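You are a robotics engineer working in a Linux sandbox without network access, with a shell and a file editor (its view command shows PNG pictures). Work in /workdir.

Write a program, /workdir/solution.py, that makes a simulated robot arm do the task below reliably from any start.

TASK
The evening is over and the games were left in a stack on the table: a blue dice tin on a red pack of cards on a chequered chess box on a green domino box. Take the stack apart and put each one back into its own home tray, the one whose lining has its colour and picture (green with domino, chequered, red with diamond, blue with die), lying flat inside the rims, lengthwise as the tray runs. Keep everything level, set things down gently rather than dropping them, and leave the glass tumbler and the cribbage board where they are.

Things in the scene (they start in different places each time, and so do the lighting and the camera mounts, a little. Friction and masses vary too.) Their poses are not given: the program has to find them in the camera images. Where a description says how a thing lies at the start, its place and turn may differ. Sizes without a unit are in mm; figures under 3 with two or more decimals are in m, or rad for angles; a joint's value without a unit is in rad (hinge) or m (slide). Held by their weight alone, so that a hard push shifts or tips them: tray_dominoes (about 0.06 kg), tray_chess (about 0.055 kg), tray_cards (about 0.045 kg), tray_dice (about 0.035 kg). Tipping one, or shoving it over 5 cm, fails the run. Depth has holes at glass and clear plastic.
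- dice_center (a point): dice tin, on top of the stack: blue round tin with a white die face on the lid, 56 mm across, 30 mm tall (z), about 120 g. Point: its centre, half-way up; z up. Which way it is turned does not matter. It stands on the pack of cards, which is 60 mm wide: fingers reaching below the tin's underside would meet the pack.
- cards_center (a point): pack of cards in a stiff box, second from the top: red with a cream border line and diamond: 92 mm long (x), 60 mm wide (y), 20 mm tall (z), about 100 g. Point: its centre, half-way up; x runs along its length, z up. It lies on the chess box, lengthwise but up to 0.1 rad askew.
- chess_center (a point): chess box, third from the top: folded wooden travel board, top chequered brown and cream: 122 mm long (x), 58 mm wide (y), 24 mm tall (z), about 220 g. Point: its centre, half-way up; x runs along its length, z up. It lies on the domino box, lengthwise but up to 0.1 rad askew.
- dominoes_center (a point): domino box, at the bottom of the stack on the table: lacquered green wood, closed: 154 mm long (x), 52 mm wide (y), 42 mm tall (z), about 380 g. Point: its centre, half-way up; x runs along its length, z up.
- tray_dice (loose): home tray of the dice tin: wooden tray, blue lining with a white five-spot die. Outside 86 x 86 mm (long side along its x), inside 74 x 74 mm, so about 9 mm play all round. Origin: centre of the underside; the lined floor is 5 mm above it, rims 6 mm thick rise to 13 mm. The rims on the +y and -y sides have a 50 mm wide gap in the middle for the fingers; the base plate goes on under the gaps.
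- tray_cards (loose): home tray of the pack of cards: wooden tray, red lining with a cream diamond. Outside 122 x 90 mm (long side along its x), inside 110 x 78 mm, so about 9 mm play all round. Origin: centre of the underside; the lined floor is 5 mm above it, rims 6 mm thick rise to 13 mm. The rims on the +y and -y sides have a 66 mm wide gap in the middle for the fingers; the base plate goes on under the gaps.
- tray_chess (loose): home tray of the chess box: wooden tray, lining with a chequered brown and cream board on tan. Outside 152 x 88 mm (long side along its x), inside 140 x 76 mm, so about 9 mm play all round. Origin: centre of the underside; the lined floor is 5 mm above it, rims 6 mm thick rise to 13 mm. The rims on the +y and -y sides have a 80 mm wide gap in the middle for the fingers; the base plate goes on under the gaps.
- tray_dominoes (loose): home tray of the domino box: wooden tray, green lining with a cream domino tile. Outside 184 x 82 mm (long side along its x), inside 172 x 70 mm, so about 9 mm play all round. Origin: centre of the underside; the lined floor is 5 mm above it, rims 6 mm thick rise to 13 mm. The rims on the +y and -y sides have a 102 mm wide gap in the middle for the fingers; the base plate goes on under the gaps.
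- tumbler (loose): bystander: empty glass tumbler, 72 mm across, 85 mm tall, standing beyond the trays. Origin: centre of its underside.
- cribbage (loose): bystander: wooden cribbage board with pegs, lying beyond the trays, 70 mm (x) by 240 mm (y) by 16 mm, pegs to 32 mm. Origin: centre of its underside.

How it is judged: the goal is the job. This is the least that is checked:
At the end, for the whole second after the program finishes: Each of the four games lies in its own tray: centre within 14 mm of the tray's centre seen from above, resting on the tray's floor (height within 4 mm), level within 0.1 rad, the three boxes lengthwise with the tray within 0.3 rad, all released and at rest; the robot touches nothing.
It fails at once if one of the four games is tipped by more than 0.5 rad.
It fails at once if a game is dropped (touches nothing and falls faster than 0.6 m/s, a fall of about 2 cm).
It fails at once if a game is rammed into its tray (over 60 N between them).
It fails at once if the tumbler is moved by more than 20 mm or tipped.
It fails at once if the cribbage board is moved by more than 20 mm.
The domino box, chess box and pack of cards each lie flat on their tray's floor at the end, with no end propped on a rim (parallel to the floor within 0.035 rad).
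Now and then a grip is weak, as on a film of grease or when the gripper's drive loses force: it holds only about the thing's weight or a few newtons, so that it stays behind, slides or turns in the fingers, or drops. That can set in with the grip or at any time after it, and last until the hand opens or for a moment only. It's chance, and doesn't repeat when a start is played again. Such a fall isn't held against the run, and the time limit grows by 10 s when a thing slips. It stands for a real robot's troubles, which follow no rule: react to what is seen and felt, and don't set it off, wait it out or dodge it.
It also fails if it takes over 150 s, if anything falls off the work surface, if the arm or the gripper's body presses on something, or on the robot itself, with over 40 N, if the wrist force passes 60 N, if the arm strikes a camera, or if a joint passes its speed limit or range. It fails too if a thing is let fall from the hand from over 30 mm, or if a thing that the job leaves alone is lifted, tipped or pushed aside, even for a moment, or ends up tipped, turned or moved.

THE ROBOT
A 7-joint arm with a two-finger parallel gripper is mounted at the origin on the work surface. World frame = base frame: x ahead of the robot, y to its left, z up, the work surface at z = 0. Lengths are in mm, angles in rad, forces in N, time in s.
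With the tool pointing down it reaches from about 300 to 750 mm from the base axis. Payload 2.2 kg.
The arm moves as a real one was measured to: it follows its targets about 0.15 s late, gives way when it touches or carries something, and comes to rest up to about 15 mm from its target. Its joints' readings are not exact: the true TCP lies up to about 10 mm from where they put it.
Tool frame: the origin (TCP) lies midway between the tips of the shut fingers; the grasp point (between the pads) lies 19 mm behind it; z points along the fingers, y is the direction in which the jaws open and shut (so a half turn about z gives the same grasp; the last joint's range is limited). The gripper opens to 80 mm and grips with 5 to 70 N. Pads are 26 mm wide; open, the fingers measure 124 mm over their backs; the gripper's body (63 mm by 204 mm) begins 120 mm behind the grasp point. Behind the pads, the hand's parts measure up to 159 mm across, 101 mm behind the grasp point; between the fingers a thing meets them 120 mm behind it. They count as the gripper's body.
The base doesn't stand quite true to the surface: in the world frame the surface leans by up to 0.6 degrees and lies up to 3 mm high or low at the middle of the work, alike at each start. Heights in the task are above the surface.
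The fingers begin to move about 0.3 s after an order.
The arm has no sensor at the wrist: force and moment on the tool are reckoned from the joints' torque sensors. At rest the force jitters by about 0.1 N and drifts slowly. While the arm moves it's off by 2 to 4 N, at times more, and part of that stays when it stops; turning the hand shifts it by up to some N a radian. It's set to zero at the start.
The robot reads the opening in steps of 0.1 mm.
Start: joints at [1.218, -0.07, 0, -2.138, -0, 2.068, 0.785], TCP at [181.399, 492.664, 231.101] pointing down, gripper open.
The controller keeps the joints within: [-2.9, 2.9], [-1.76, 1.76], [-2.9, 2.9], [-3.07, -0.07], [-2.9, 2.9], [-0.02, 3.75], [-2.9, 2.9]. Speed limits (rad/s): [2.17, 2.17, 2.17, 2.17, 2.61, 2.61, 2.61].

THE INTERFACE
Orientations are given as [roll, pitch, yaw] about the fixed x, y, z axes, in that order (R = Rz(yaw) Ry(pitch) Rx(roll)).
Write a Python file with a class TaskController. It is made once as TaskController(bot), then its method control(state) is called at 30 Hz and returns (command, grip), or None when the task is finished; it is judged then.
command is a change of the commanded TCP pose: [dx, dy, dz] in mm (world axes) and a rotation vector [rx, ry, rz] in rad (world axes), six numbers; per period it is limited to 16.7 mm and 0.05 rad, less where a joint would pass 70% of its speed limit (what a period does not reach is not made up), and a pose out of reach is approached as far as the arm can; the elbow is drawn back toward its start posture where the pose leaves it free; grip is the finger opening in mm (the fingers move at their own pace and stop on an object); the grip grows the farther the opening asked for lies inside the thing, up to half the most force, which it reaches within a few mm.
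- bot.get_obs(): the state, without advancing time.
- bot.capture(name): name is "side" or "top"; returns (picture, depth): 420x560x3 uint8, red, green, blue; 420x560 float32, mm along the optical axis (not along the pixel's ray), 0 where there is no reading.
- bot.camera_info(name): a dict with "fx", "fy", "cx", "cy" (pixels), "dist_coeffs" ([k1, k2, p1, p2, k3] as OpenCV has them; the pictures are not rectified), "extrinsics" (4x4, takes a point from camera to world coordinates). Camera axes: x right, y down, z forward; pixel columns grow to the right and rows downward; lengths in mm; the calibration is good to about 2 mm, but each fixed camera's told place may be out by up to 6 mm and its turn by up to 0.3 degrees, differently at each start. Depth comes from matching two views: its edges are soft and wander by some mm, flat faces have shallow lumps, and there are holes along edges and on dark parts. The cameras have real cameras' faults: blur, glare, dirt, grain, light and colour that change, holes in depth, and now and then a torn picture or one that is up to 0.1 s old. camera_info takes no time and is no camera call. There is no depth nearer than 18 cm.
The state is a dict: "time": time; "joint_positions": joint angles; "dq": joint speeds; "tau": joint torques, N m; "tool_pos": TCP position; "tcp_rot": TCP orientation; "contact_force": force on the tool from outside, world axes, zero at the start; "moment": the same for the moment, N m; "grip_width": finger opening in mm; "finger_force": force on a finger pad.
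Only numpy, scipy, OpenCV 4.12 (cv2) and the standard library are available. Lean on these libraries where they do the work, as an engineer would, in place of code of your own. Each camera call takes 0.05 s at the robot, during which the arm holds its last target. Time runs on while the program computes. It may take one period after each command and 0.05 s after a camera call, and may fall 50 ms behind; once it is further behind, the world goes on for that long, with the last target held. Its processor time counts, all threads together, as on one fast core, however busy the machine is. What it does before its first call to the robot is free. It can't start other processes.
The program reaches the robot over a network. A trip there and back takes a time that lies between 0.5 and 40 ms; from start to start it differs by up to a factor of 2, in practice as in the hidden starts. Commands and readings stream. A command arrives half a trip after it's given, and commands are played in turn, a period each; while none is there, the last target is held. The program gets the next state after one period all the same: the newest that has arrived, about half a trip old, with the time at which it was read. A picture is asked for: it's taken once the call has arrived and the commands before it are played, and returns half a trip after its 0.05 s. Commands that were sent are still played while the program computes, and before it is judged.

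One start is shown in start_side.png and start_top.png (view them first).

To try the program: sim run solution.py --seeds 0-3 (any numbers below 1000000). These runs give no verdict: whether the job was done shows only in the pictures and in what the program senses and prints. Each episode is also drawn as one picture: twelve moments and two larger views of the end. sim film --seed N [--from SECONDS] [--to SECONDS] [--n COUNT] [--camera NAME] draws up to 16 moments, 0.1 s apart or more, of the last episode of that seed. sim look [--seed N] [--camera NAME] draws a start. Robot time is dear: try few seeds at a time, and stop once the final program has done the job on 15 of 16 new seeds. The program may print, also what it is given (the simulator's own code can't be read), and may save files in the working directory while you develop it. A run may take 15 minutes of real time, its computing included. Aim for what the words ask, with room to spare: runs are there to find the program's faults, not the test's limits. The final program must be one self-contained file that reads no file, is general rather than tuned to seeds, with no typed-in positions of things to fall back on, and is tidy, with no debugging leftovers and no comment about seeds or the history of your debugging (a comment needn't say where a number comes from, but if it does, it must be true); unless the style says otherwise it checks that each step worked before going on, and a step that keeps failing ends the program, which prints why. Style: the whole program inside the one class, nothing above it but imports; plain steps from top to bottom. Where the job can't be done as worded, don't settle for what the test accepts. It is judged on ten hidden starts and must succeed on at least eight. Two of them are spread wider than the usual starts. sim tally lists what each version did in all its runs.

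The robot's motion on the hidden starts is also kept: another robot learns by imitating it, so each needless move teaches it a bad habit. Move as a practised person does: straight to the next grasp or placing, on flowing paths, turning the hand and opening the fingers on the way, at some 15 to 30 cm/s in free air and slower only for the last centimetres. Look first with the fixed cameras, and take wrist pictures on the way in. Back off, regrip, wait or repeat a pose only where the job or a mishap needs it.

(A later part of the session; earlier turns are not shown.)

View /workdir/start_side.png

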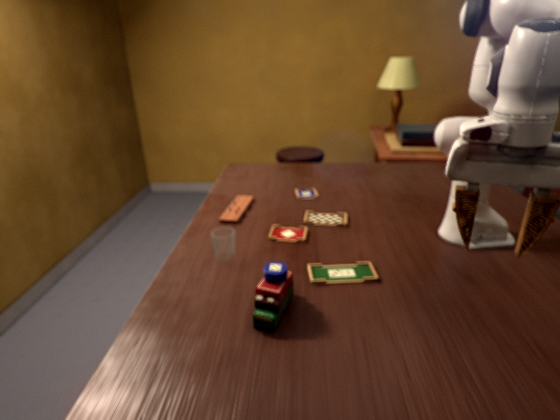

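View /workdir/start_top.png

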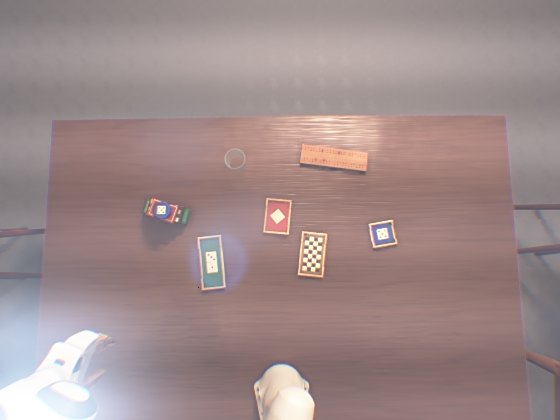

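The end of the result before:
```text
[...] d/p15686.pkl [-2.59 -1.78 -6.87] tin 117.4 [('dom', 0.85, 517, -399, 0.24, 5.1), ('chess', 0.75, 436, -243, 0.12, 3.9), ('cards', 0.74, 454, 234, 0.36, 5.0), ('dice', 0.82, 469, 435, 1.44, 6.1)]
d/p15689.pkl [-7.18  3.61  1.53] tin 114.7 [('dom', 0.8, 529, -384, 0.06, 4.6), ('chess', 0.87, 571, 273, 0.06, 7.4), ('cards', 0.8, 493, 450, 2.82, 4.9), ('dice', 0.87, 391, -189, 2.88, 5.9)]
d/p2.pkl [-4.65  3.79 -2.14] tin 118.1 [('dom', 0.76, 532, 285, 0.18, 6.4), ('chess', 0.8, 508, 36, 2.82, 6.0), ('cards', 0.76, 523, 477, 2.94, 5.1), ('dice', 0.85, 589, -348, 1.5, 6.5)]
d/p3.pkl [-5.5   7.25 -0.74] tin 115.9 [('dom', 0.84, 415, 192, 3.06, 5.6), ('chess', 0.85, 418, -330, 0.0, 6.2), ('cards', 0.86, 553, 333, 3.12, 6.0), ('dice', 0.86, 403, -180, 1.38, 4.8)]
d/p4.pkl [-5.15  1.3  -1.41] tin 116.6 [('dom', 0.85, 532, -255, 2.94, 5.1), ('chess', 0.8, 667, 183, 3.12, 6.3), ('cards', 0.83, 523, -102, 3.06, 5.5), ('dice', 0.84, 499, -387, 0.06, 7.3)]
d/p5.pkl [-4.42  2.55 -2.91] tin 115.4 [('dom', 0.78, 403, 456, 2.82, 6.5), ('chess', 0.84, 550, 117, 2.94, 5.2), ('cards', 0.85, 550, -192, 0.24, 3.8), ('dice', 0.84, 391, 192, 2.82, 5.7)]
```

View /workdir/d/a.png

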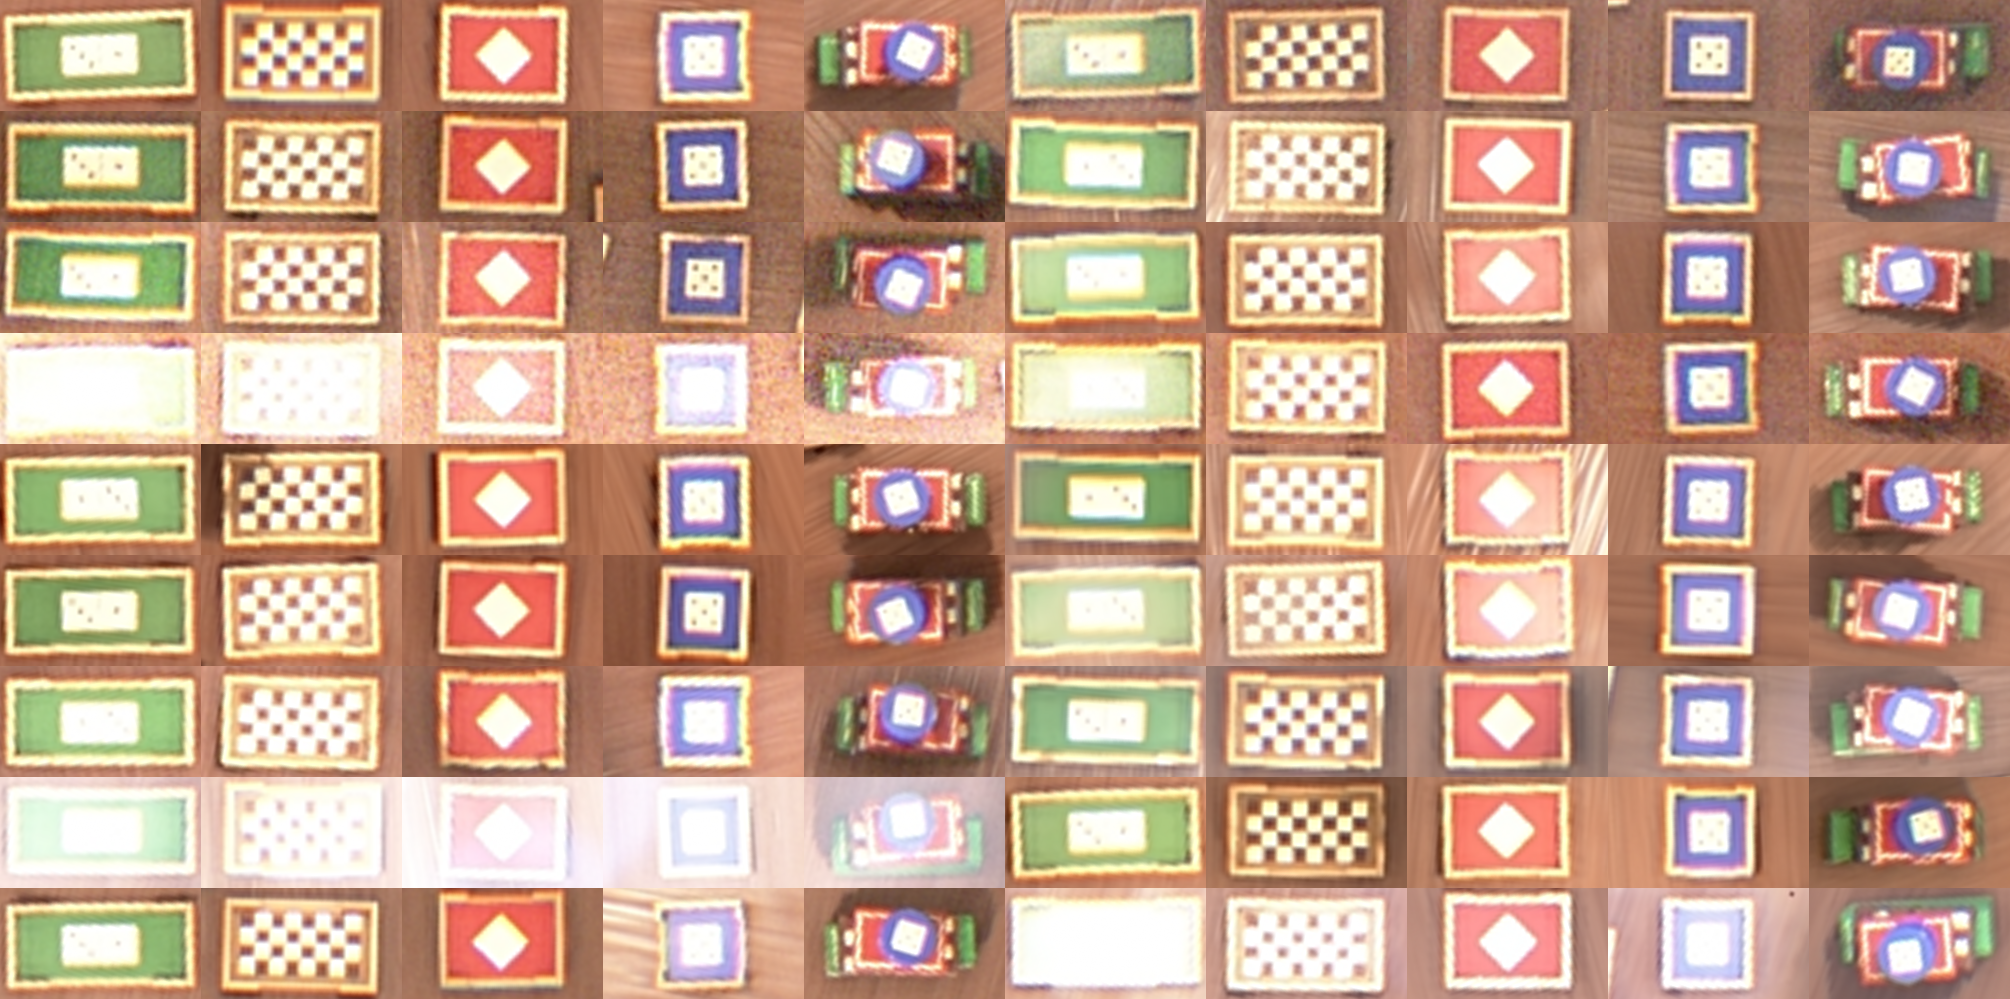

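```bash
cd /workdir; cat > solution.py <<'E'
from types import SimpleNamespace

import cv2
import numpy as np
from scipy.optimize import least_squares
from scipy.spatial.transform import Rotation


class TaskController:
    """Takes the stack of games apart and lays each game in its own tray.

    Everything is measured in the top camera's frame, with heights counted from the table.
    The same camera sights the grey cap on the wrist, which ties the arm's readings to that frame.
    A pose of the hand is [x, y, z, yaw, lean about x, lean about y]; lengths are in mm.
    """

    # Top of the stack first: size, tray's outside, gap in its rims, fingertips above the underside.
    GAMES = (("dice tin", (56, 56, 30), (86, 86), 50, 12),
             ("pack of cards", (92, 60, 20), (122, 90), 66, 6),
             ("chess box", (122, 58, 24), (152, 88), 80, 7),
             ("domino box", (154, 52, 42), (184, 82), 102, 16))
    FLOOR, RIM, RIM_WIDTH = 5, 13, 6
    CAP_HEIGHT, CAP_RADIUS, CAP_DOME = 386.5, 32.5, 4.5   # the wrist cap, above the TCP
    TABLE_LEAN = np.array([-0.004, 0.002])                # the table's slope in the base frame
    DT, LAG, OPEN = 1 / 30, 0.18, 80.0
    TRIES = 5

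    def __init__(self, bot):
        cv2.setNumThreads(1)
        self.bot = bot
        self.camera = bot.camera_info("top")
        self.games = []
        for name, size, outside, gap, tips in self.GAMES:
            tray = SimpleNamespace(size=outside, base=0, layers=self.tray_layers(name, outside, gap))
            self.games.append(SimpleNamespace(name=name, size=size, tips=tips, tray=tray, tries=0,
                                              layers=self.game_layers(name, size), lean=np.zeros(2),
                                              round=size[0] == size[1], status="away"))
        self.sightings = []
        self.steps = self.tidy_up()

    def control(self, state):
        self.state = state
        try:
            return next(self.steps, None)
        except RuntimeError as reason:
            print("Stopped:", reason)
            return None

    # ------------------------------------------------------------------ the job

    def tidy_up(self):
        self.survey()
        self.start_servo()
        while any(game.status != "home" for game in self.games):
            game = next((game for game in self.games if game.status == "away"), None)
            if game is None:
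                yield from self.inspect()
                continue
            game.tries += 1
            if game.tries > self.TRIES:
                raise RuntimeError(f"the {game.name} is not in its tray after {self.TRIES} tries")
            done = (yield from self.pick(game)) and (yield from self.place(game))
            if not done:
                print(f"The {game.name} slipped from the fingers; looking for it.")
                yield from self.recover(game)
        print("All four games lie in their trays.")

    def pick(self, game):
        """Go to the game and close on it. Returns whether the fingers hold it."""
        yaw, self.place_yaw = self.choose_yaws(game)
        up = Rotation.from_rotvec([*game.lean, 0]).apply([0, 0, 1])
        grasp = np.r_[np.r_[game.pose[:2], game.base + game.size[2]]
                      - up * (game.size[2] - game.tips), yaw, game.lean]
        above = grasp + np.r_[up * (game.size[2] - game.tips + 14), 0, 0, 0]
        yield from self.travel(above, opening=self.OPEN)
        yield from self.line_up(above)
        yield from self.reach(grasp)
        self.grip = game.size[1] - 12
        yield from self.hold(1)
        self.review(self.look(), [game.tray])
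        yield from self.wait_for_fingers()
        self.held_width = self.state["grip_width"]
        self.picked_at = self.hand()
        return abs(self.held_width - game.size[1]) < 5

    def place(self, game):
        """Carry the game over, lower it until it is felt to land, let go. False if it is lost."""
        target = np.r_[game.tray.pose[:2], self.FLOOR + game.tips, self.place_yaw, 0, 0]
        above = target + [0, 0, 22, 0, 0, 0]
        yield from self.travel(above, load=game)
        if self.holding():
            yield from self.line_up(above)
        if self.holding():
            yield from self.set_down(target)
        if not self.holding():
            return False
        self.placed_at = self.hand()
        self.grip = min(game.size[1] + 18, self.OPEN)
        yield from self.hold(1)
        game.pose, game.base, game.lean = game.tray.pose.copy(), self.FLOOR, np.zeros(2)
        game.status = "placed"
        self.review(self.look(), [other for other in self.games if other.status == "away"][:1])
        yield from self.wait_for_fingers()
        if self.state["grip_width"] < game.size[1] + 6:
            raise RuntimeError(f"the fingers did not let go of the {game.name}")
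        return True

    def review(self, view, things):
        """Measure things anew where the arm doesn't hide them, and check the games put down."""
        self.sight_wrist(view)
        for thing in things:
            pose = self.fit(view, thing, least_seen=0.85)
            if pose is not None:
                thing.pose = pose
        for game in self.games:
            if game.status == "placed":
                self.check(view, game)

    def check(self, view, game):
        """Mark a game as home if it is seen inside its rims, or as away if it is seen not to be."""
        pose = self.fit(view, game, least_seen=0.7)
        if pose is None:
            return
        game.pose = pose
        outline = self.turn(self.outline(game), pose[2]) + pose[:2] - game.tray.pose[:2]
        reach = np.abs(self.turn(outline, -game.tray.pose[2])).max(axis=0)
        room = min(np.array(game.tray.size) / 2 - self.RIM_WIDTH - reach)
        game.status = "home" if room > 0.5 else "away"
        if game.status == "away":
            print(f"The {game.name} lies against or on a rim; it will be set down again.")

    def inspect(self):
        """Draw the hand back until the games not yet checked can be seen."""
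        game = next(game for game in self.games if game.status == "placed")
        for pose in self.viewpoints(game.pose[:2]):
            yield from self.travel(pose)
            yield from self.hold(5)
            view = self.look()
            self.review(view, [])
            if game.status == "placed" and self.search(view, game):
                self.check(view, game)
            if game.status != "placed":
                return
        raise RuntimeError(f"the {game.name} can't be seen in its tray")

    def recover(self, game):
        """Get the hand out of the camera's way and find a game that has slipped."""
        for pose in self.viewpoints(self.hand()[:2]):
            yield from self.travel(pose, opening=self.OPEN)
            yield from self.hold(5)
            view = self.look()
            self.review(view, [])
            if self.search(view, game):
                return
        raise RuntimeError(f"the {game.name} was not found lying face up after it slipped")

    def viewpoints(self, spot):
        """Poses of the hand from which the arm leaves a spot in view, the nearest first."""
        bearing = np.arctan2(spot[1], spot[0])
        side = 1 if bearing < 0.35 else -1
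        for swing in (0.5 * side, -0.6 * side, 0.95 * side):
            angle = np.clip(bearing + swing, -1.4, 1.4)
            yaw = np.clip(self.goal[3], angle - 1.7, angle + 3.2)
            yield np.r_[self.turn(np.array([400.0, 0]), angle), 170, yaw, 0, 0]

    def choose_yaws(self, game):
        """The hand's yaws at grasp and tray: least turning that keeps the last joint in range."""
        best = None
        for half_turns_pick in range(-2, 3):
            for half_turns_place in range(-2, 3):
                place = game.tray.pose[2] + np.pi * half_turns_place
                pick = (game.tray if game.round else game).pose[2] + np.pi * half_turns_pick
                last_joint = [np.arctan2(thing.pose[1], thing.pose[0]) - yaw + np.pi / 4
                              for thing, yaw in ((game, pick), (game.tray, place))]
                cost = (abs(pick - self.goal[3]) + 1.5 * abs(place - pick) + 0.5 * abs(place)
                        + 100 * (np.abs(last_joint).max() > 2.6))
                if best is None or cost < best[0]:
                    best = (cost, pick, place)
        return best[1:]

    # ------------------------------------------------------------------ moving

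    def start_servo(self):
        self.goal = self.reading()
        self.sent = self.goal.copy()
        self.trim = np.zeros(6)
        self.offset = np.zeros(3)
        self.history = [(self.state["time"] - 1, self.goal.copy())]
        self.grip = self.OPEN

    @staticmethod
    def orientation(pose):
        return Rotation.from_rotvec([pose[4], pose[5], 0]) * Rotation.from_euler("xz", [np.pi, pose[3]])

    def reading(self):
        """The hand's pose as the joints tell it."""
        axes = Rotation.from_euler("xyz", self.state["tcp_rot"]).as_matrix()
        position = self.state["tool_pos"]
        middle = np.arctan2(position[1], position[0]) + np.pi / 4
        yaw = middle + (np.arctan2(axes[1, 0], axes[0, 0]) - middle + np.pi) % (2 * np.pi) - np.pi
        return np.r_[position, yaw, axes[1, 2], -axes[0, 2]]

    def hand(self):
        """The hand's pose in the camera's frame."""
        return self.reading() + np.r_[self.offset, 0, 0, 0]

    def step(self, goal, gain=3.0):
        """One period's command toward a pose; a slow integrator takes out the arm's sag and friction."""
        now = self.state["time"]
        self.goal = np.array(goal, float)
        self.offset += np.clip(self.offset_at(self.goal[:2]) - self.offset, -1.5, 1.5) * (gain > 0)
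        wanted = self.goal - np.r_[self.offset, 0, 0, 0]
        self.history = self.history[-20:] + [(now, wanted)]
        times, poses = zip(*self.history)
        due, earlier = (np.array([np.interp(t, times, axis) for axis in np.transpose(poses)])
                        for t in (now - self.LAG, now - self.LAG - 0.1))
        speed = np.linalg.norm((due - earlier)[:4] * [1, 1, 1, 150]) / 0.1
        calm = np.clip(1.5 - speed / 80, 0, 1)
        self.trim += self.DT * (gain * calm * (due - self.reading()) - 2 * (1 - calm) * self.trim)
        self.trim = np.clip(self.trim, *np.outer([-1, 1], [20, 20, 20, 0.08, 0.06, 0.06]))
        change = wanted + self.trim - self.sent
        change /= max(1, np.linalg.norm(change[:3]) / 15, np.linalg.norm(change[3:]) / 0.048)
        spin = self.orientation(self.sent + change) * self.orientation(self.sent).inv()
        self.sent = self.sent + change
        return np.r_[change[:3], spin.as_rotvec()], self.grip

    def hold(self, periods):
        for _ in range(periods):
            yield self.step(self.goal, gain=0)

    def holding(self):
        return self.state["grip_width"] > self.held_width - 4

    def wait_for_fingers(self):
        """Wait until the fingers have reached their opening or have stopped on something."""
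        widths = []
        for _ in range(45):
            widths.append(self.state["grip_width"])
            stopped = len(widths) > 3 and np.ptp(widths[-3:]) < 0.3
            if abs(widths[-1] - self.grip) < 4 or (stopped and self.grip < widths[-1]
                                                   and self.state["finger_force"] > 10):
                return
            yield self.step(self.goal, gain=0)

    def ease(self, seconds, ramp=None):
        """Shares of a way, one per period: a smooth start, a steady middle and a smooth stop."""
        count = max(int(np.ceil(seconds / self.DT)), 2)
        t = (np.arange(count) + 0.5) * self.DT
        ramp = min(ramp or seconds, seconds / 2)
        speed = np.sin(np.pi / 2 * np.clip(np.minimum(t, t[::-1]) / ramp, 0, 1)) ** 1.5
        return np.cumsum(speed) / speed.sum()

    def travel(self, end, load=None, opening=None):
        """One arc to a pose: rise, cross and sink overlap as far as the things below allow."""
        start = self.goal.copy()
        way = end - start
        seconds = max(np.linalg.norm(way[:2]) / 280, abs(way[3]) / 1.25, 0.25) + 0.55
        path = start + np.outer(self.ease(seconds, 0.65), way)
        needed = np.array([self.clear_height(pose, load) for pose in path])
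        needed[np.linalg.norm(path[:, :2] - start[:2], axis=1) < 2] = -np.inf
        needed[np.linalg.norm(path[:, :2] - end[:2], axis=1) < 4] = -np.inf
        cruise = max(start[2] + 18, end[2], needed.max() + 5)
        rise, before = self.climb(start[2], cruise, needed)
        sink, after = self.climb(end[2], cruise, needed[::-1])
        path = np.pad(path, ((before, after), (0, 0)), mode="edge")
        count = max(len(path), len(rise), len(sink))
        path = np.pad(path, ((0, count - len(path)), (0, 0)), mode="edge")
        rise, sink = (np.pad(z, (0, count - len(z)), mode="edge") for z in (rise, sink))
        path[:, 2] = np.minimum(rise, sink[::-1])
        for pose in path:
            if load is not None and not self.holding():
                return
            if opening is not None and pose[2] > min(start[2] + 25, cruise - 1):
                self.grip = opening
            yield self.step(pose)

    def climb(self, low, cruise, needed):
        """Heights from low to cruise, and by how many periods they must lead the sideways move."""
        heights = np.r_[low, low + (cruise - low) * self.ease(0.4 + (cruise - low) / 220)]
        return heights, max(0, int(np.max(np.searchsorted(heights, needed) - np.arange(len(needed)))))

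    def clear_height(self, pose, load):
        """The TCP height at which the fingers and their load pass over everything at a pose."""
        swept = (tuple(pose[:2]), ((load.size[0] if load else 26) + 30, 120), np.degrees(pose[3]))
        things = self.bystanders + [(self.rectangle(game), game.base + game.size[2])
                                    for game in self.games if game is not load]
        tops = [top for shape, top in things if cv2.rotatedRectangleIntersection(swept, shape)[0]]
        return max(tops + [self.RIM]) + 12 + (load.tips if load else 0)

    def line_up(self, above):
        """Let the hand come in over its target, sighting the wrist if it has not been seen here."""
        known = any(np.linalg.norm(spot - above[:2]) < 50 for spot, _ in self.sightings)
        looks = 0
        for count in range(60):
            error = self.hand() - above
            if not known and looks < 3 and count >= 5 + 2 * looks:
                looks += 1
                known = self.sight_wrist(self.look())
            elif (known or looks == 3) and count >= 2 and np.linalg.norm(error[:2]) < 3.5 and \
                    np.linalg.norm(self.offset - self.offset_at(above[:2])) < 1 and abs(error[3]) < 0.04:
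                return
            yield self.step(above)
        raise RuntimeError("the hand does not reach its place over the target")

    def reach(self, grasp):
        """Lower the open fingers around a game."""
        start = self.goal.copy()
        for share in self.ease(0.35 + np.linalg.norm((grasp - start)[:3]) / 90):
            yield self.step(start + share * (grasp - start))
        for _ in range(15):
            if abs(self.hand()[2] - grasp[2]) < 3:
                return
            yield self.step(grasp)

    def set_down(self, target):
        """Sink, slowing down, until the load is felt to rest on something."""
        forces = [self.state["contact_force"][2]]
        pose = self.goal.copy()
        for count in range(120):
            forces.append(self.state["contact_force"][2])
            pressing = np.mean(forces[-2:]) - np.median(forces[:12])
            if pressing > 4.5 or not self.holding():
                self.goal[2] = min(self.goal[2] + 3, self.hand()[2])
                return
            if self.hand()[2] < target[2] - 8:
                break
            pose[2] -= self.DT * min(np.clip(4 * (pose[2] - target[2]), 20, 60), 15 * (count + 1))
            yield self.step(pose, gain=3.0 if pressing < 2.5 else 0)
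        raise RuntimeError("the tray's floor was not felt under the game")

    # ------------------------------------------------------------------ shapes

    @staticmethod
    def turn(points, angle):
        return points @ np.array([[np.cos(angle), np.sin(angle)], [-np.sin(angle), np.cos(angle)]])

    @staticmethod
    def block(length, width, heights, x=0.0, y=0.0):
        return np.array([[x + a * length / 2, y + b * width / 2, z] for z in heights
                         for a, b in ((-1, -1), (1, -1), (1, 1), (-1, 1))])

    @staticmethod
    def disc(length, width, heights, corners=24):
        angles = np.linspace(0, 2 * np.pi, corners, endpoint=False)
        return np.array([[length / 2 * np.cos(a), width / 2 * np.sin(a), z] for z in heights for a in angles])

    def game_layers(self, name, size):
        """Convex patches (paint number, corners) that draw a game, the lowest first."""
        length, width, height = size
        top = [height]
        if name == "dice tin":
            return [(1, self.disc(length, width, [0, height])), (2, self.disc(length, width, top)),
                    (3, self.disc(33, 33, top))]
        layers = [(1, self.block(length, width, [0, height])), (2, self.block(length, width, top))]
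        if name == "pack of cards":
            layers += [(3, self.block(84, 52, top)), (4, self.block(78, 46, top))]
        return layers

    def tray_layers(self, name, size, gap):
        """Convex patches (paint number, corners) that draw a tray, the lowest first."""
        length, width = size
        rim, floor, stub = self.RIM_WIDTH, [self.FLOOR], (length - gap) / 2
        layers = [(1, self.block(length, width, [0, self.FLOOR])), (2, self.block(length, width, floor)),
                  (3, self.block(length - 2 * rim, width - 2 * rim, floor))]
        if name == "dice tin":
            layers.append((4, self.block(40, 40, floor)))
        elif name == "pack of cards":
            layers.append((4, self.disc(60, 56, floor, corners=4)))
        elif name == "domino box":
            layers.append((4, self.block(76, 40, floor)))
        else:
            layers.append((4, self.block(120, 60, floor)))
        for paint, heights in ((1, [self.FLOOR, self.RIM]), (2, [self.RIM])):
            for a in (-1, 1):
                layers.append((paint, self.block(rim, width, heights, a * (length - rim) / 2)))
                layers += [(paint, self.block(stub, rim, heights, a * (length - stub) / 2, b * (width - rim) / 2))
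                           for b in (-1, 1)]
        return layers

    @staticmethod
    def outline(game):
        return game.layers[1][1][:, :2]

    @staticmethod
    def rectangle(game):
        return tuple(game.pose[:2]), game.size[:2], np.degrees(game.pose[2])

    def within(self, points, thing, margin):
        """Which points lie over a thing's footprint, widened by a margin."""
        local = self.turn(points[..., :2] - thing.pose[:2], -thing.pose[2])
        return (np.abs(local) < np.array(thing.size[:2]) / 2 + margin).all(axis=-1)

    # ------------------------------------------------------------------ seeing

    def survey(self):
        """From the start pose: find the table, the stack, the trays and the bystanders."""
        camera = self.camera
        self.lens = np.array([[camera["fx"], 0, camera["cx"]], [0, camera["fy"], camera["cy"]], [0, 0, 1]])
        shots = [self.bot.capture("top") for _ in range(3)]
        picture, depth = (np.median(np.array(part, np.float32), axis=0) for part in zip(*shots))
        pixels = np.indices(depth.shape, np.float32)[::-1].reshape(2, -1).T.copy()
        rays = cv2.undistortPoints(pixels, self.lens, camera["dist_coeffs"]).reshape(*depth.shape, 2)
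        self.rays = np.dstack([rays, np.ones_like(depth)])
        self.to_table = np.array(camera["extrinsics"], float)
        self.level(self.unpack(picture, depth))
        view = self.unpack(picture, depth)
        self.find_stack(view)
        self.find_trays(view)
        self.find_bystanders(view)

    def look(self):
        picture, depth = self.bot.capture("top")
        self.state = self.bot.get_obs()
        return self.unpack(picture.astype(np.float32), depth)

    def unpack(self, picture, depth):
        points = cv2.transform(self.rays * depth[..., None], self.to_table[:3])
        return SimpleNamespace(picture=picture, points=points, valid=depth > 0,
                               height=np.where(depth > 0, points[..., 2], 0))

    def project(self, points):
        inverse = np.linalg.inv(self.to_table)
        pixels = cv2.projectPoints(points.reshape(-1, 3).astype(float), cv2.Rodrigues(inverse[:3, :3])[0],
                                   inverse[:3, 3], self.lens, self.camera["dist_coeffs"])[0]
        return pixels.reshape(*points.shape[:-1], 2).astype(np.float32)

    @staticmethod
    def in_reach(view):
        x, y = view.points[..., 0], view.points[..., 1]
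        return view.valid & (x > 200) & (x * x + y * y < 850 ** 2)

    def level(self, view):
        """Fit the table's plane and turn the camera's frame so that the table is z = 0."""
        points = view.points[self.in_reach(view) & (np.abs(view.height) < 25)][::5]
        terms = np.c_[points[:, :2] - points[:, :2].mean(axis=0), np.ones(len(points))]
        plane = least_squares(lambda p: terms @ p - points[:, 2], np.zeros(3), lambda p: terms.copy(),
                              loss="cauchy", f_scale=2.5).x
        middle = np.r_[points[:, :2].mean(axis=0), plane[2]]
        change = np.eye(4)
        change[:3, :3] = Rotation.from_rotvec([-plane[1], plane[0], 0]).as_matrix()
        change[:3, 3] = middle * [1, 1, 0] - change[:3, :3] @ middle
        self.to_table = change @ self.to_table

    @staticmethod
    def blobs(mask, least):
        """The connected parts of a mask that have at least so many pixels, the largest first."""
        mask = cv2.morphologyEx(mask.astype(np.uint8), cv2.MORPH_OPEN, np.ones((2, 2), np.uint8)) & mask
        _, labels, stats, _ = cv2.connectedComponentsWithStats(mask)
        areas = stats[1:, cv2.CC_STAT_AREA]
        return [labels == i + 1 for i in np.argsort(-areas) if areas[i] >= least]

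    @staticmethod
    def enclose(points):
        """Pose (x, y, yaw of the long side) and sides of the smallest rectangle around points."""
        centre, sides, degrees = cv2.minAreaRect(points[:, :2].astype(np.float32))
        return np.r_[centre, np.radians(degrees + 90 * (sides[0] < sides[1]))], sorted(sides, reverse=True)

    def find_stack(self, view):
        """Slice the stack by height for a first guess at each game, then fit it in colour."""
        top = sum(game.size[2] for game in self.games)
        stacks = [blob for blob in self.blobs(self.in_reach(view) & (view.height > 22), 300)
                  if abs(np.percentile(view.height[blob], 90) - top) < 12]
        if not stacks:
            raise RuntimeError("the stack was not found")
        points = view.points[stacks[0]]
        for index, game in enumerate(self.games):
            game.base = top = top - game.size[2]
            game.pose = self.enclose(points[points[:, 2] > top + 0.55 * game.size[2]])[0]
            pose = self.fit(view, game, least_seen=0.05, under=self.games[:index])
            if pose is not None:
                game.pose = pose

    def find_trays(self, view):
        """Find each tray, the longest first, as a slightly raised bright outline of its own size.

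        Outline and size tell the trays apart even where glare washes out their linings.
        """
        cell = 3.0
        grid = np.stack(np.meshgrid(np.arange(150, 900, cell), np.arange(-750, 750, cell), [9.0]), -1)[:, :, 0]
        pixels = cv2.resize(self.project(cv2.resize(grid, None, fx=0.2, fy=0.2, interpolation=cv2.INTER_AREA)),
                            grid.shape[1::-1])
        green = cv2.GaussianBlur(cv2.remap(view.picture[..., 1], pixels, None, cv2.INTER_CUBIC), (0, 0), 0.8)
        slope = (cv2.Sobel(green, -1, 1, 0) + 1j * cv2.Sobel(green, -1, 0, 1)) / 8
        slope = (slope / (np.abs(slope) + 4)).ravel()
        raised = cv2.blur(cv2.remap(view.height, pixels, None, cv2.INTER_LINEAR), (15, 15))
        radius = np.linalg.norm(grid[..., :2], axis=-1)
        free = (raised > 2) & (raised < 11) & (grid[..., 0] > 260) & (radius < 780) & (np.abs(grid[..., 1]) < 640)
        free &= ~self.within(grid, self.games[-1], 30)
        for game in self.games[::-1]:
            tray, cells, best = game.tray, np.flatnonzero(free), (0.3, None, None)
            corners = self.block(*tray.size, [0])[:, :2]
            sides = np.roll(corners, -1, axis=0) - corners
            marks = corners[:, None] + np.linspace(0.05, 0.95, 12)[:, None] * sides[:, None]
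            for yaw in np.arange(-np.pi / 2, np.pi / 2, 0.06):
                shifts = np.rint(self.turn(marks, yaw) / cell).astype(int) @ [1, grid.shape[1]]
                inward = 1j ** np.arange(1, 5) * np.exp(1j * yaw)
                edges = np.array([(slope[cells + shifts[k][:, None]].reshape(3, 4, -1).mean(axis=1)
                                   * inward[k].conjugate()).real for k in range(4)]).reshape(12, -1)
                scores = np.sort(edges, axis=0)[:6].mean(axis=0)
                if scores.max(initial=0) > best[0]:
                    best = (scores.max(), cells[scores.argmax()], yaw)
            if best[1] is None:
                raise RuntimeError(f"the tray of the {game.name} was not found")
            tray.pose = np.r_[grid.reshape(-1, 3)[best[1], :2], best[2]]
            if game.round:
                tray.pose[2] = (tray.pose[2] + np.pi / 4) % (np.pi / 2) - np.pi / 4
            pose = self.fit(view, tray, least_seen=0.5)
            if pose is not None:
                tray.pose = pose
            free &= ~self.within(grid, tray, 30)

    def find_bystanders(self, view):
        """Note what else stands on the table: raised things, and glass, which leaves a hole in depth."""
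        self.bystanders = []
        others = self.in_reach(view) & (view.height > 11) & (view.height < 100)
        for game in self.games:
            others &= ~self.within(view.points, game, 15) & ~self.within(view.points, game.tray, 5)
        for blob in self.blobs(others, 300):
            self.bystanders.append((cv2.minAreaRect(view.points[blob][:, :2]), 32))
        for blob in self.blobs(~view.valid, 80):
            rays, eye = self.rays[blob] @ self.to_table[:3, :3].T, self.to_table[:3, 3]
            shape = cv2.minAreaRect((eye + rays * (45 - eye[2]) / rays[:, 2:])[:, :2].astype(np.float32))
            if 55 < min(shape[1]) and max(shape[1]) < 130:
                self.bystanders.append((shape, 85))

    def draw(self, thing, pose, corner, shape):
        """Each paint's share of every pixel in a window of the picture, with a thing at a pose."""
        fine = 5
        corners = np.vstack([patch for _, patch in thing.layers])
        pixels = self.project(np.c_[self.turn(corners[:, :2], pose[2]) + pose[:2], corners[:, 2] + thing.base])
        pixels = np.rint(((pixels - corner + 0.5) * fine - 0.5) * 16).astype(np.int32)
        canvas = np.zeros((shape[0] * fine, shape[1] * fine), np.uint8)
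        for paint, patch in thing.layers:
            cv2.fillConvexPoly(canvas, cv2.convexHull(pixels[:len(patch)]), paint, shift=4)
            pixels = pixels[len(patch):]
        shares = [cv2.resize(cv2.inRange(canvas, paint, paint), shape[::-1], interpolation=cv2.INTER_AREA)
                  for paint in range(5)]
        return cv2.GaussianBlur(np.dstack(shares).astype(np.float32) / 255, (0, 0), 0.7)

    def fit(self, view, thing, least_seen, under=()):
        """Refine a thing's pose by matching a drawing of it to the picture; None if it can't be seen.

        The colours of the paints and of the ground around are fitted too, so the light doesn't matter.
        """
        pose = thing.pose.copy()
        top = thing.base + thing.layers[-1][1][:, 2].max()
        centre, along_x, along_y = self.project(np.r_[pose[:2], top] + np.eye(3, k=-1))
        scale = np.c_[along_x - centre, along_y - centre]
        half = int((np.hypot(*thing.size[:2]) / 2 + 25) * np.linalg.norm(scale[0]))
        corner, shape = centre.astype(int) - half, (2 * half, 2 * half)
        window = np.s_[corner[1]:corner[1] + 2 * half, corner[0]:corner[0] + 2 * half]
        picture = view.picture[window]
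        if picture.shape[:2] != shape:
            return None
        hidden = cv2.dilate((view.height[window] > top + 25).astype(np.uint8), np.ones((9, 9))) > 0
        if under:
            hidden = np.any([self.draw(game, game.pose, corner, shape)[..., 0] < 0.9 for game in under], axis=0)
        spokes = (np.indices(shape)[::-1].transpose(1, 2, 0) + corner - centre) @ np.linalg.inv(scale).T
        bearing = np.arctan2(spokes[..., 1], spokes[..., 0])[..., None] - np.arange(10) * np.pi / 5
        sectors = np.clip(1 - np.abs((bearing + np.pi) % (2 * np.pi) - np.pi) / (np.pi / 5), 0, 1)
        for _ in range(12):
            shares = self.draw(thing, pose, corner, shape)
            body = shares[..., 0] < 0.5
            if (body & ~hidden).sum() < least_seen * body.sum():
                return None
            used = (cv2.dilate(body.astype(np.uint8), np.ones((5, 5))) > 0) & ~hidden
            terms = np.dstack([shares[..., 1:], shares[..., :1] * sectors])[used]
            colours = np.linalg.solve(terms.T @ terms + 1e-2 * np.eye(14),
                                      terms.T @ picture[used] + 1e-2 * picture[used].mean(axis=0))
            misfit = picture[used] - terms @ colours
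            error = np.linalg.norm(misfit, axis=1)
            weights = 1 / np.sqrt(1 + (error / (2.5 * np.median(error) + 1)) ** 2)
            ground = sectors[used] @ colours[4:]
            slopes = np.stack([slope[used][:, 1:] @ colours[:4] + slope[used][:, :1] * ground
                               for slope in np.gradient(shares, axis=(1, 0))], axis=-1) @ scale
            spin = slopes[..., 1] * spokes[used][:, :1] - slopes[..., 0] * spokes[used][:, 1:]
            effects = np.dstack([slopes, spin * (thing is not self.games[0]) / 50]) * weights[:, None, None]
            change = -np.linalg.lstsq(effects.reshape(-1, 3), (misfit * weights[:, None]).ravel(), rcond=1e-3)[0]
            pose += np.clip(change, -3, 3) / [1, 1, 50]
            if np.abs(change).max() < 0.12:
                break
        explained = 1 - np.sum(misfit ** 2) / max(np.sum((picture[used] - picture[used].mean(axis=0)) ** 2), 1)
        self.explained = explained
        return pose if explained > 0.3 and np.linalg.norm(pose[:2] - thing.pose[:2]) < 14 else None

    def search(self, view, game):
        """Find a game anywhere on the table as the one raised patch that nothing else accounts for."""
        ground = np.zeros_like(view.height)
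        for other in self.games:
            if other is not game:
                over = self.within(view.points, other, 5)
                ground[over] = np.maximum(ground[over], other.base + other.size[2])
        new = self.in_reach(view) & (view.height > np.maximum(ground + 9, 15)) & (view.height < 140)
        for (centre, sides, degrees), top in self.bystanders:
            thing = SimpleNamespace(pose=np.r_[centre, np.radians(degrees)], size=sides)
            new &= ~(self.within(view.points, thing, 5) & (view.height < top - 8))
        for blob in self.blobs(new, 100):
            inner = view.points[cv2.erode(blob.astype(np.uint8), np.ones((7, 7))) > 0]
            if len(inner) < 20:
                continue
            middle = inner.mean(axis=0)
            terms = np.c_[inner[:, :2] - middle[:2], np.ones(len(inner))]
            plane = least_squares(lambda p: terms @ p - inner[:, 2], [0, 0, middle[2]], loss="cauchy", f_scale=2).x
            points = view.points[blob]
            below = (points[:, :2] - middle[:2]) @ plane[:2] + plane[2] - points[:, 2]
            pose, sides = self.enclose(points[below < 0.4 * game.size[2]])
            top = (pose[:2] - middle[:2]) @ plane[:2] + plane[2]
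            if np.abs(np.subtract(sides, game.size[:2])).max() > 14 or top < game.size[2] - 6:
                continue
            game.pose, game.base = pose, max(top - game.size[2], 0)
            game.lean = np.array([plane[1], -plane[0]]) * (np.hypot(*plane[:2]) > 0.07)
            pose = self.fit(view, game, least_seen=0.6)
            if pose is not None:
                game.pose = pose
            return True
        return False

    def sight_wrist(self, view):
        """Measure how far the hand is from where the joints put it. Returns whether that worked."""
        reading = self.reading()
        down = self.orientation(reading).apply([0, 0, 1]) + np.r_[-self.TABLE_LEAN, 0]
        expected = reading[:3] - down * self.CAP_HEIGHT
        cap = expected + self.offset_at(reading[:2])
        column, row = self.project(cap).astype(int)
        window = np.s_[max(row - 35, 0):row + 35, max(column - 35, 0):column + 35]
        points = view.points[window][view.valid[window]]
        angles = np.linspace(0, 2 * np.pi, 48, endpoint=False)
        spokes = np.c_[np.cos(angles), np.sin(angles), np.zeros(48)]
        for span in (14, 6):
            heights = points[np.linalg.norm(points[:, :2] - cap[:2], axis=1) < 22, 2]
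            if len(heights) < 40 or abs(np.median(heights) - expected[2]) > 25:
                return False
            cap[2] = np.median(heights)
            radii = self.CAP_RADIUS + np.arange(-span, span, 0.5)
            ends = self.project(cap - [0, 0, self.CAP_DOME] + spokes[:, None] * radii[[0, -1], None])
            pixels = np.linspace(ends[:, 0], ends[:, 1], len(radii), axis=1, dtype=np.float32)
            steps = np.gradient(cv2.remap(view.picture, pixels, None, cv2.INTER_CUBIC)[..., 1], axis=1)
            clear = steps.max(axis=1) > 0.5 * np.percentile(steps.max(axis=1), 75)
            edge, terms = radii[steps.argmax(axis=1)][clear], np.c_[spokes[clear, :2], np.ones(clear.sum())]
            circle = least_squares(lambda p: terms @ p - edge, [0, 0, self.CAP_RADIUS], lambda p: terms.copy(),
                                   loss="soft_l1", f_scale=0.7, ftol=1e-3)
            cap[:2] += circle.x[:2]
        self.dbg = (cap - expected, circle.x[2], np.sum(np.abs(circle.fun) < 1.5))
        if np.sum(np.abs(circle.fun) < 1.5) < 20 or abs(circle.x[2] - self.CAP_RADIUS) > 3:
            return False
        self.sightings.append((reading[:2], cap - expected))
        return True

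    def offset_at(self, spot):
        """The hand's offset from its readings at a spot, from the sightings made nearest to it."""
        if not self.sightings:
            return np.zeros(3)
        spots, offsets = map(np.array, zip(*self.sightings))
        return np.average(offsets, axis=0, weights=1 / (40 ** 2 + np.sum((spots - spot) ** 2, axis=1)) ** 2)
E
cat > off.py <<'E'
from lib import *
import glob,time,solution
class Bot:
    def __init__(s,d): s.d=d; s.i=0
    def camera_info(s,n): return s.d[n+'_info']
    def capture(s,n): s.i+=1; return s.d[n][(s.i-1)%3]
class C(solution.TaskController):
    def fit(s,v,t,**k):
        t0=time.time(); s.explained=-1; r=super().fit(v,t,**k); s.v=v
        s.out.append('%s e%.2f %dms'%(None if r is None else ((r-t.pose)*[1,1,50]).round(1),s.explained,1e3*(time.time()-t0))); return r
def tile(c,im,t,z,others=()):
    u,v=np.meshgrid(np.arange(-100,100,.66),np.arange(-55,55,.66)); xy=c.turn(np.dstack([u,v]),t.pose[2])+t.pose[:2]
    return cv2.remap(im,c.project(np.dstack([xy,z+0*u])),None,cv2.INTER_CUBIC)[...,::-1].clip(0,255).astype(np.uint8).copy()
def mark(o,t):
    for a in (-1,1):
        for b in (-1,1): cv2.circle(o,(int((100+a*t.size[0]/2)/.66+.5),int((55+b*t.size[1]/2)/.66+.5)),2,(255,255,0),-1)
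    return o
if __name__=='__main__':
  A=[];M=[]
  for f in sorted(glob.glob('d/p*.pkl')):
    d=pickle.load(open(f,'rb')); c=C(Bot(d)); c.out=[]; t=time.time(); c.survey(); print(f,round(time.time()-t,2),[b[1] for b in c.bystanders],' | '.join(c.out[:4]),'\n      ',' | '.join(c.out[4:]))
    A.append(np.hstack([mark(tile(c,c.v.picture,g,g.base+g.size[2]),g) for g in c.games[1:]]))
    M.append([tile(c,c.v.picture,g.tray,5) for g in c.games]+[tile(c,c.v.picture,g,g.base+g.size[2]) for g in c.games])
  cv2.imwrite('d/a.png',np.hstack([np.vstack(A[:9]),np.vstack(A[9:18])]))
  M=np.mean(M,0); cv2.imwrite('d/b.png',cv2.resize(np.vstack([np.hstack(M[:4]),np.hstack(M[4:])]).astype(np.uint8),None,fx=1.32,fy=1.32))
E
OMP_NUM_THREADS=1 python3 off.py
```

View /workdir/d/a.png

View /workdir/d/b.png

```text
Traceback (most recent call last):
  File "/workdir/off.py", line 21, in <module>
    d=pickle.load(open(f,'rb')); c=C(Bot(d)); c.out=[]; t=time.time(); c.survey(); print(f,round(time.time()-t,2),[b[1] for b in c.bystanders],' | '.join(c.out[:4]),'\n      ',' | '.join(c.out[4:]))
                                                                       ~~~~~~~~^^
  File "/workdir/solution.py", line 409, in survey
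    self.find_bystanders(view)
    ~~~~~~~~~~~~~~~~~~~~^^^^^^
  File "/workdir/solution.py", line 519, in find_bystanders
    self.bystanders.append((cv2.minAreaRect(view.points[blob][:, :2]), 32))
                            ~~~~~~~~~~~~~~~^^^^^^^^^^^^^^^^^^^^^^^^^^
cv2.error: OpenCV(4.12.0) /io/opencv/modules/imgproc/src/convhull.cpp:143: error: (-215:Assertion failed) total >= 0 && (depth == CV_32F || depth == CV_32S) in function 'convexHull'
```

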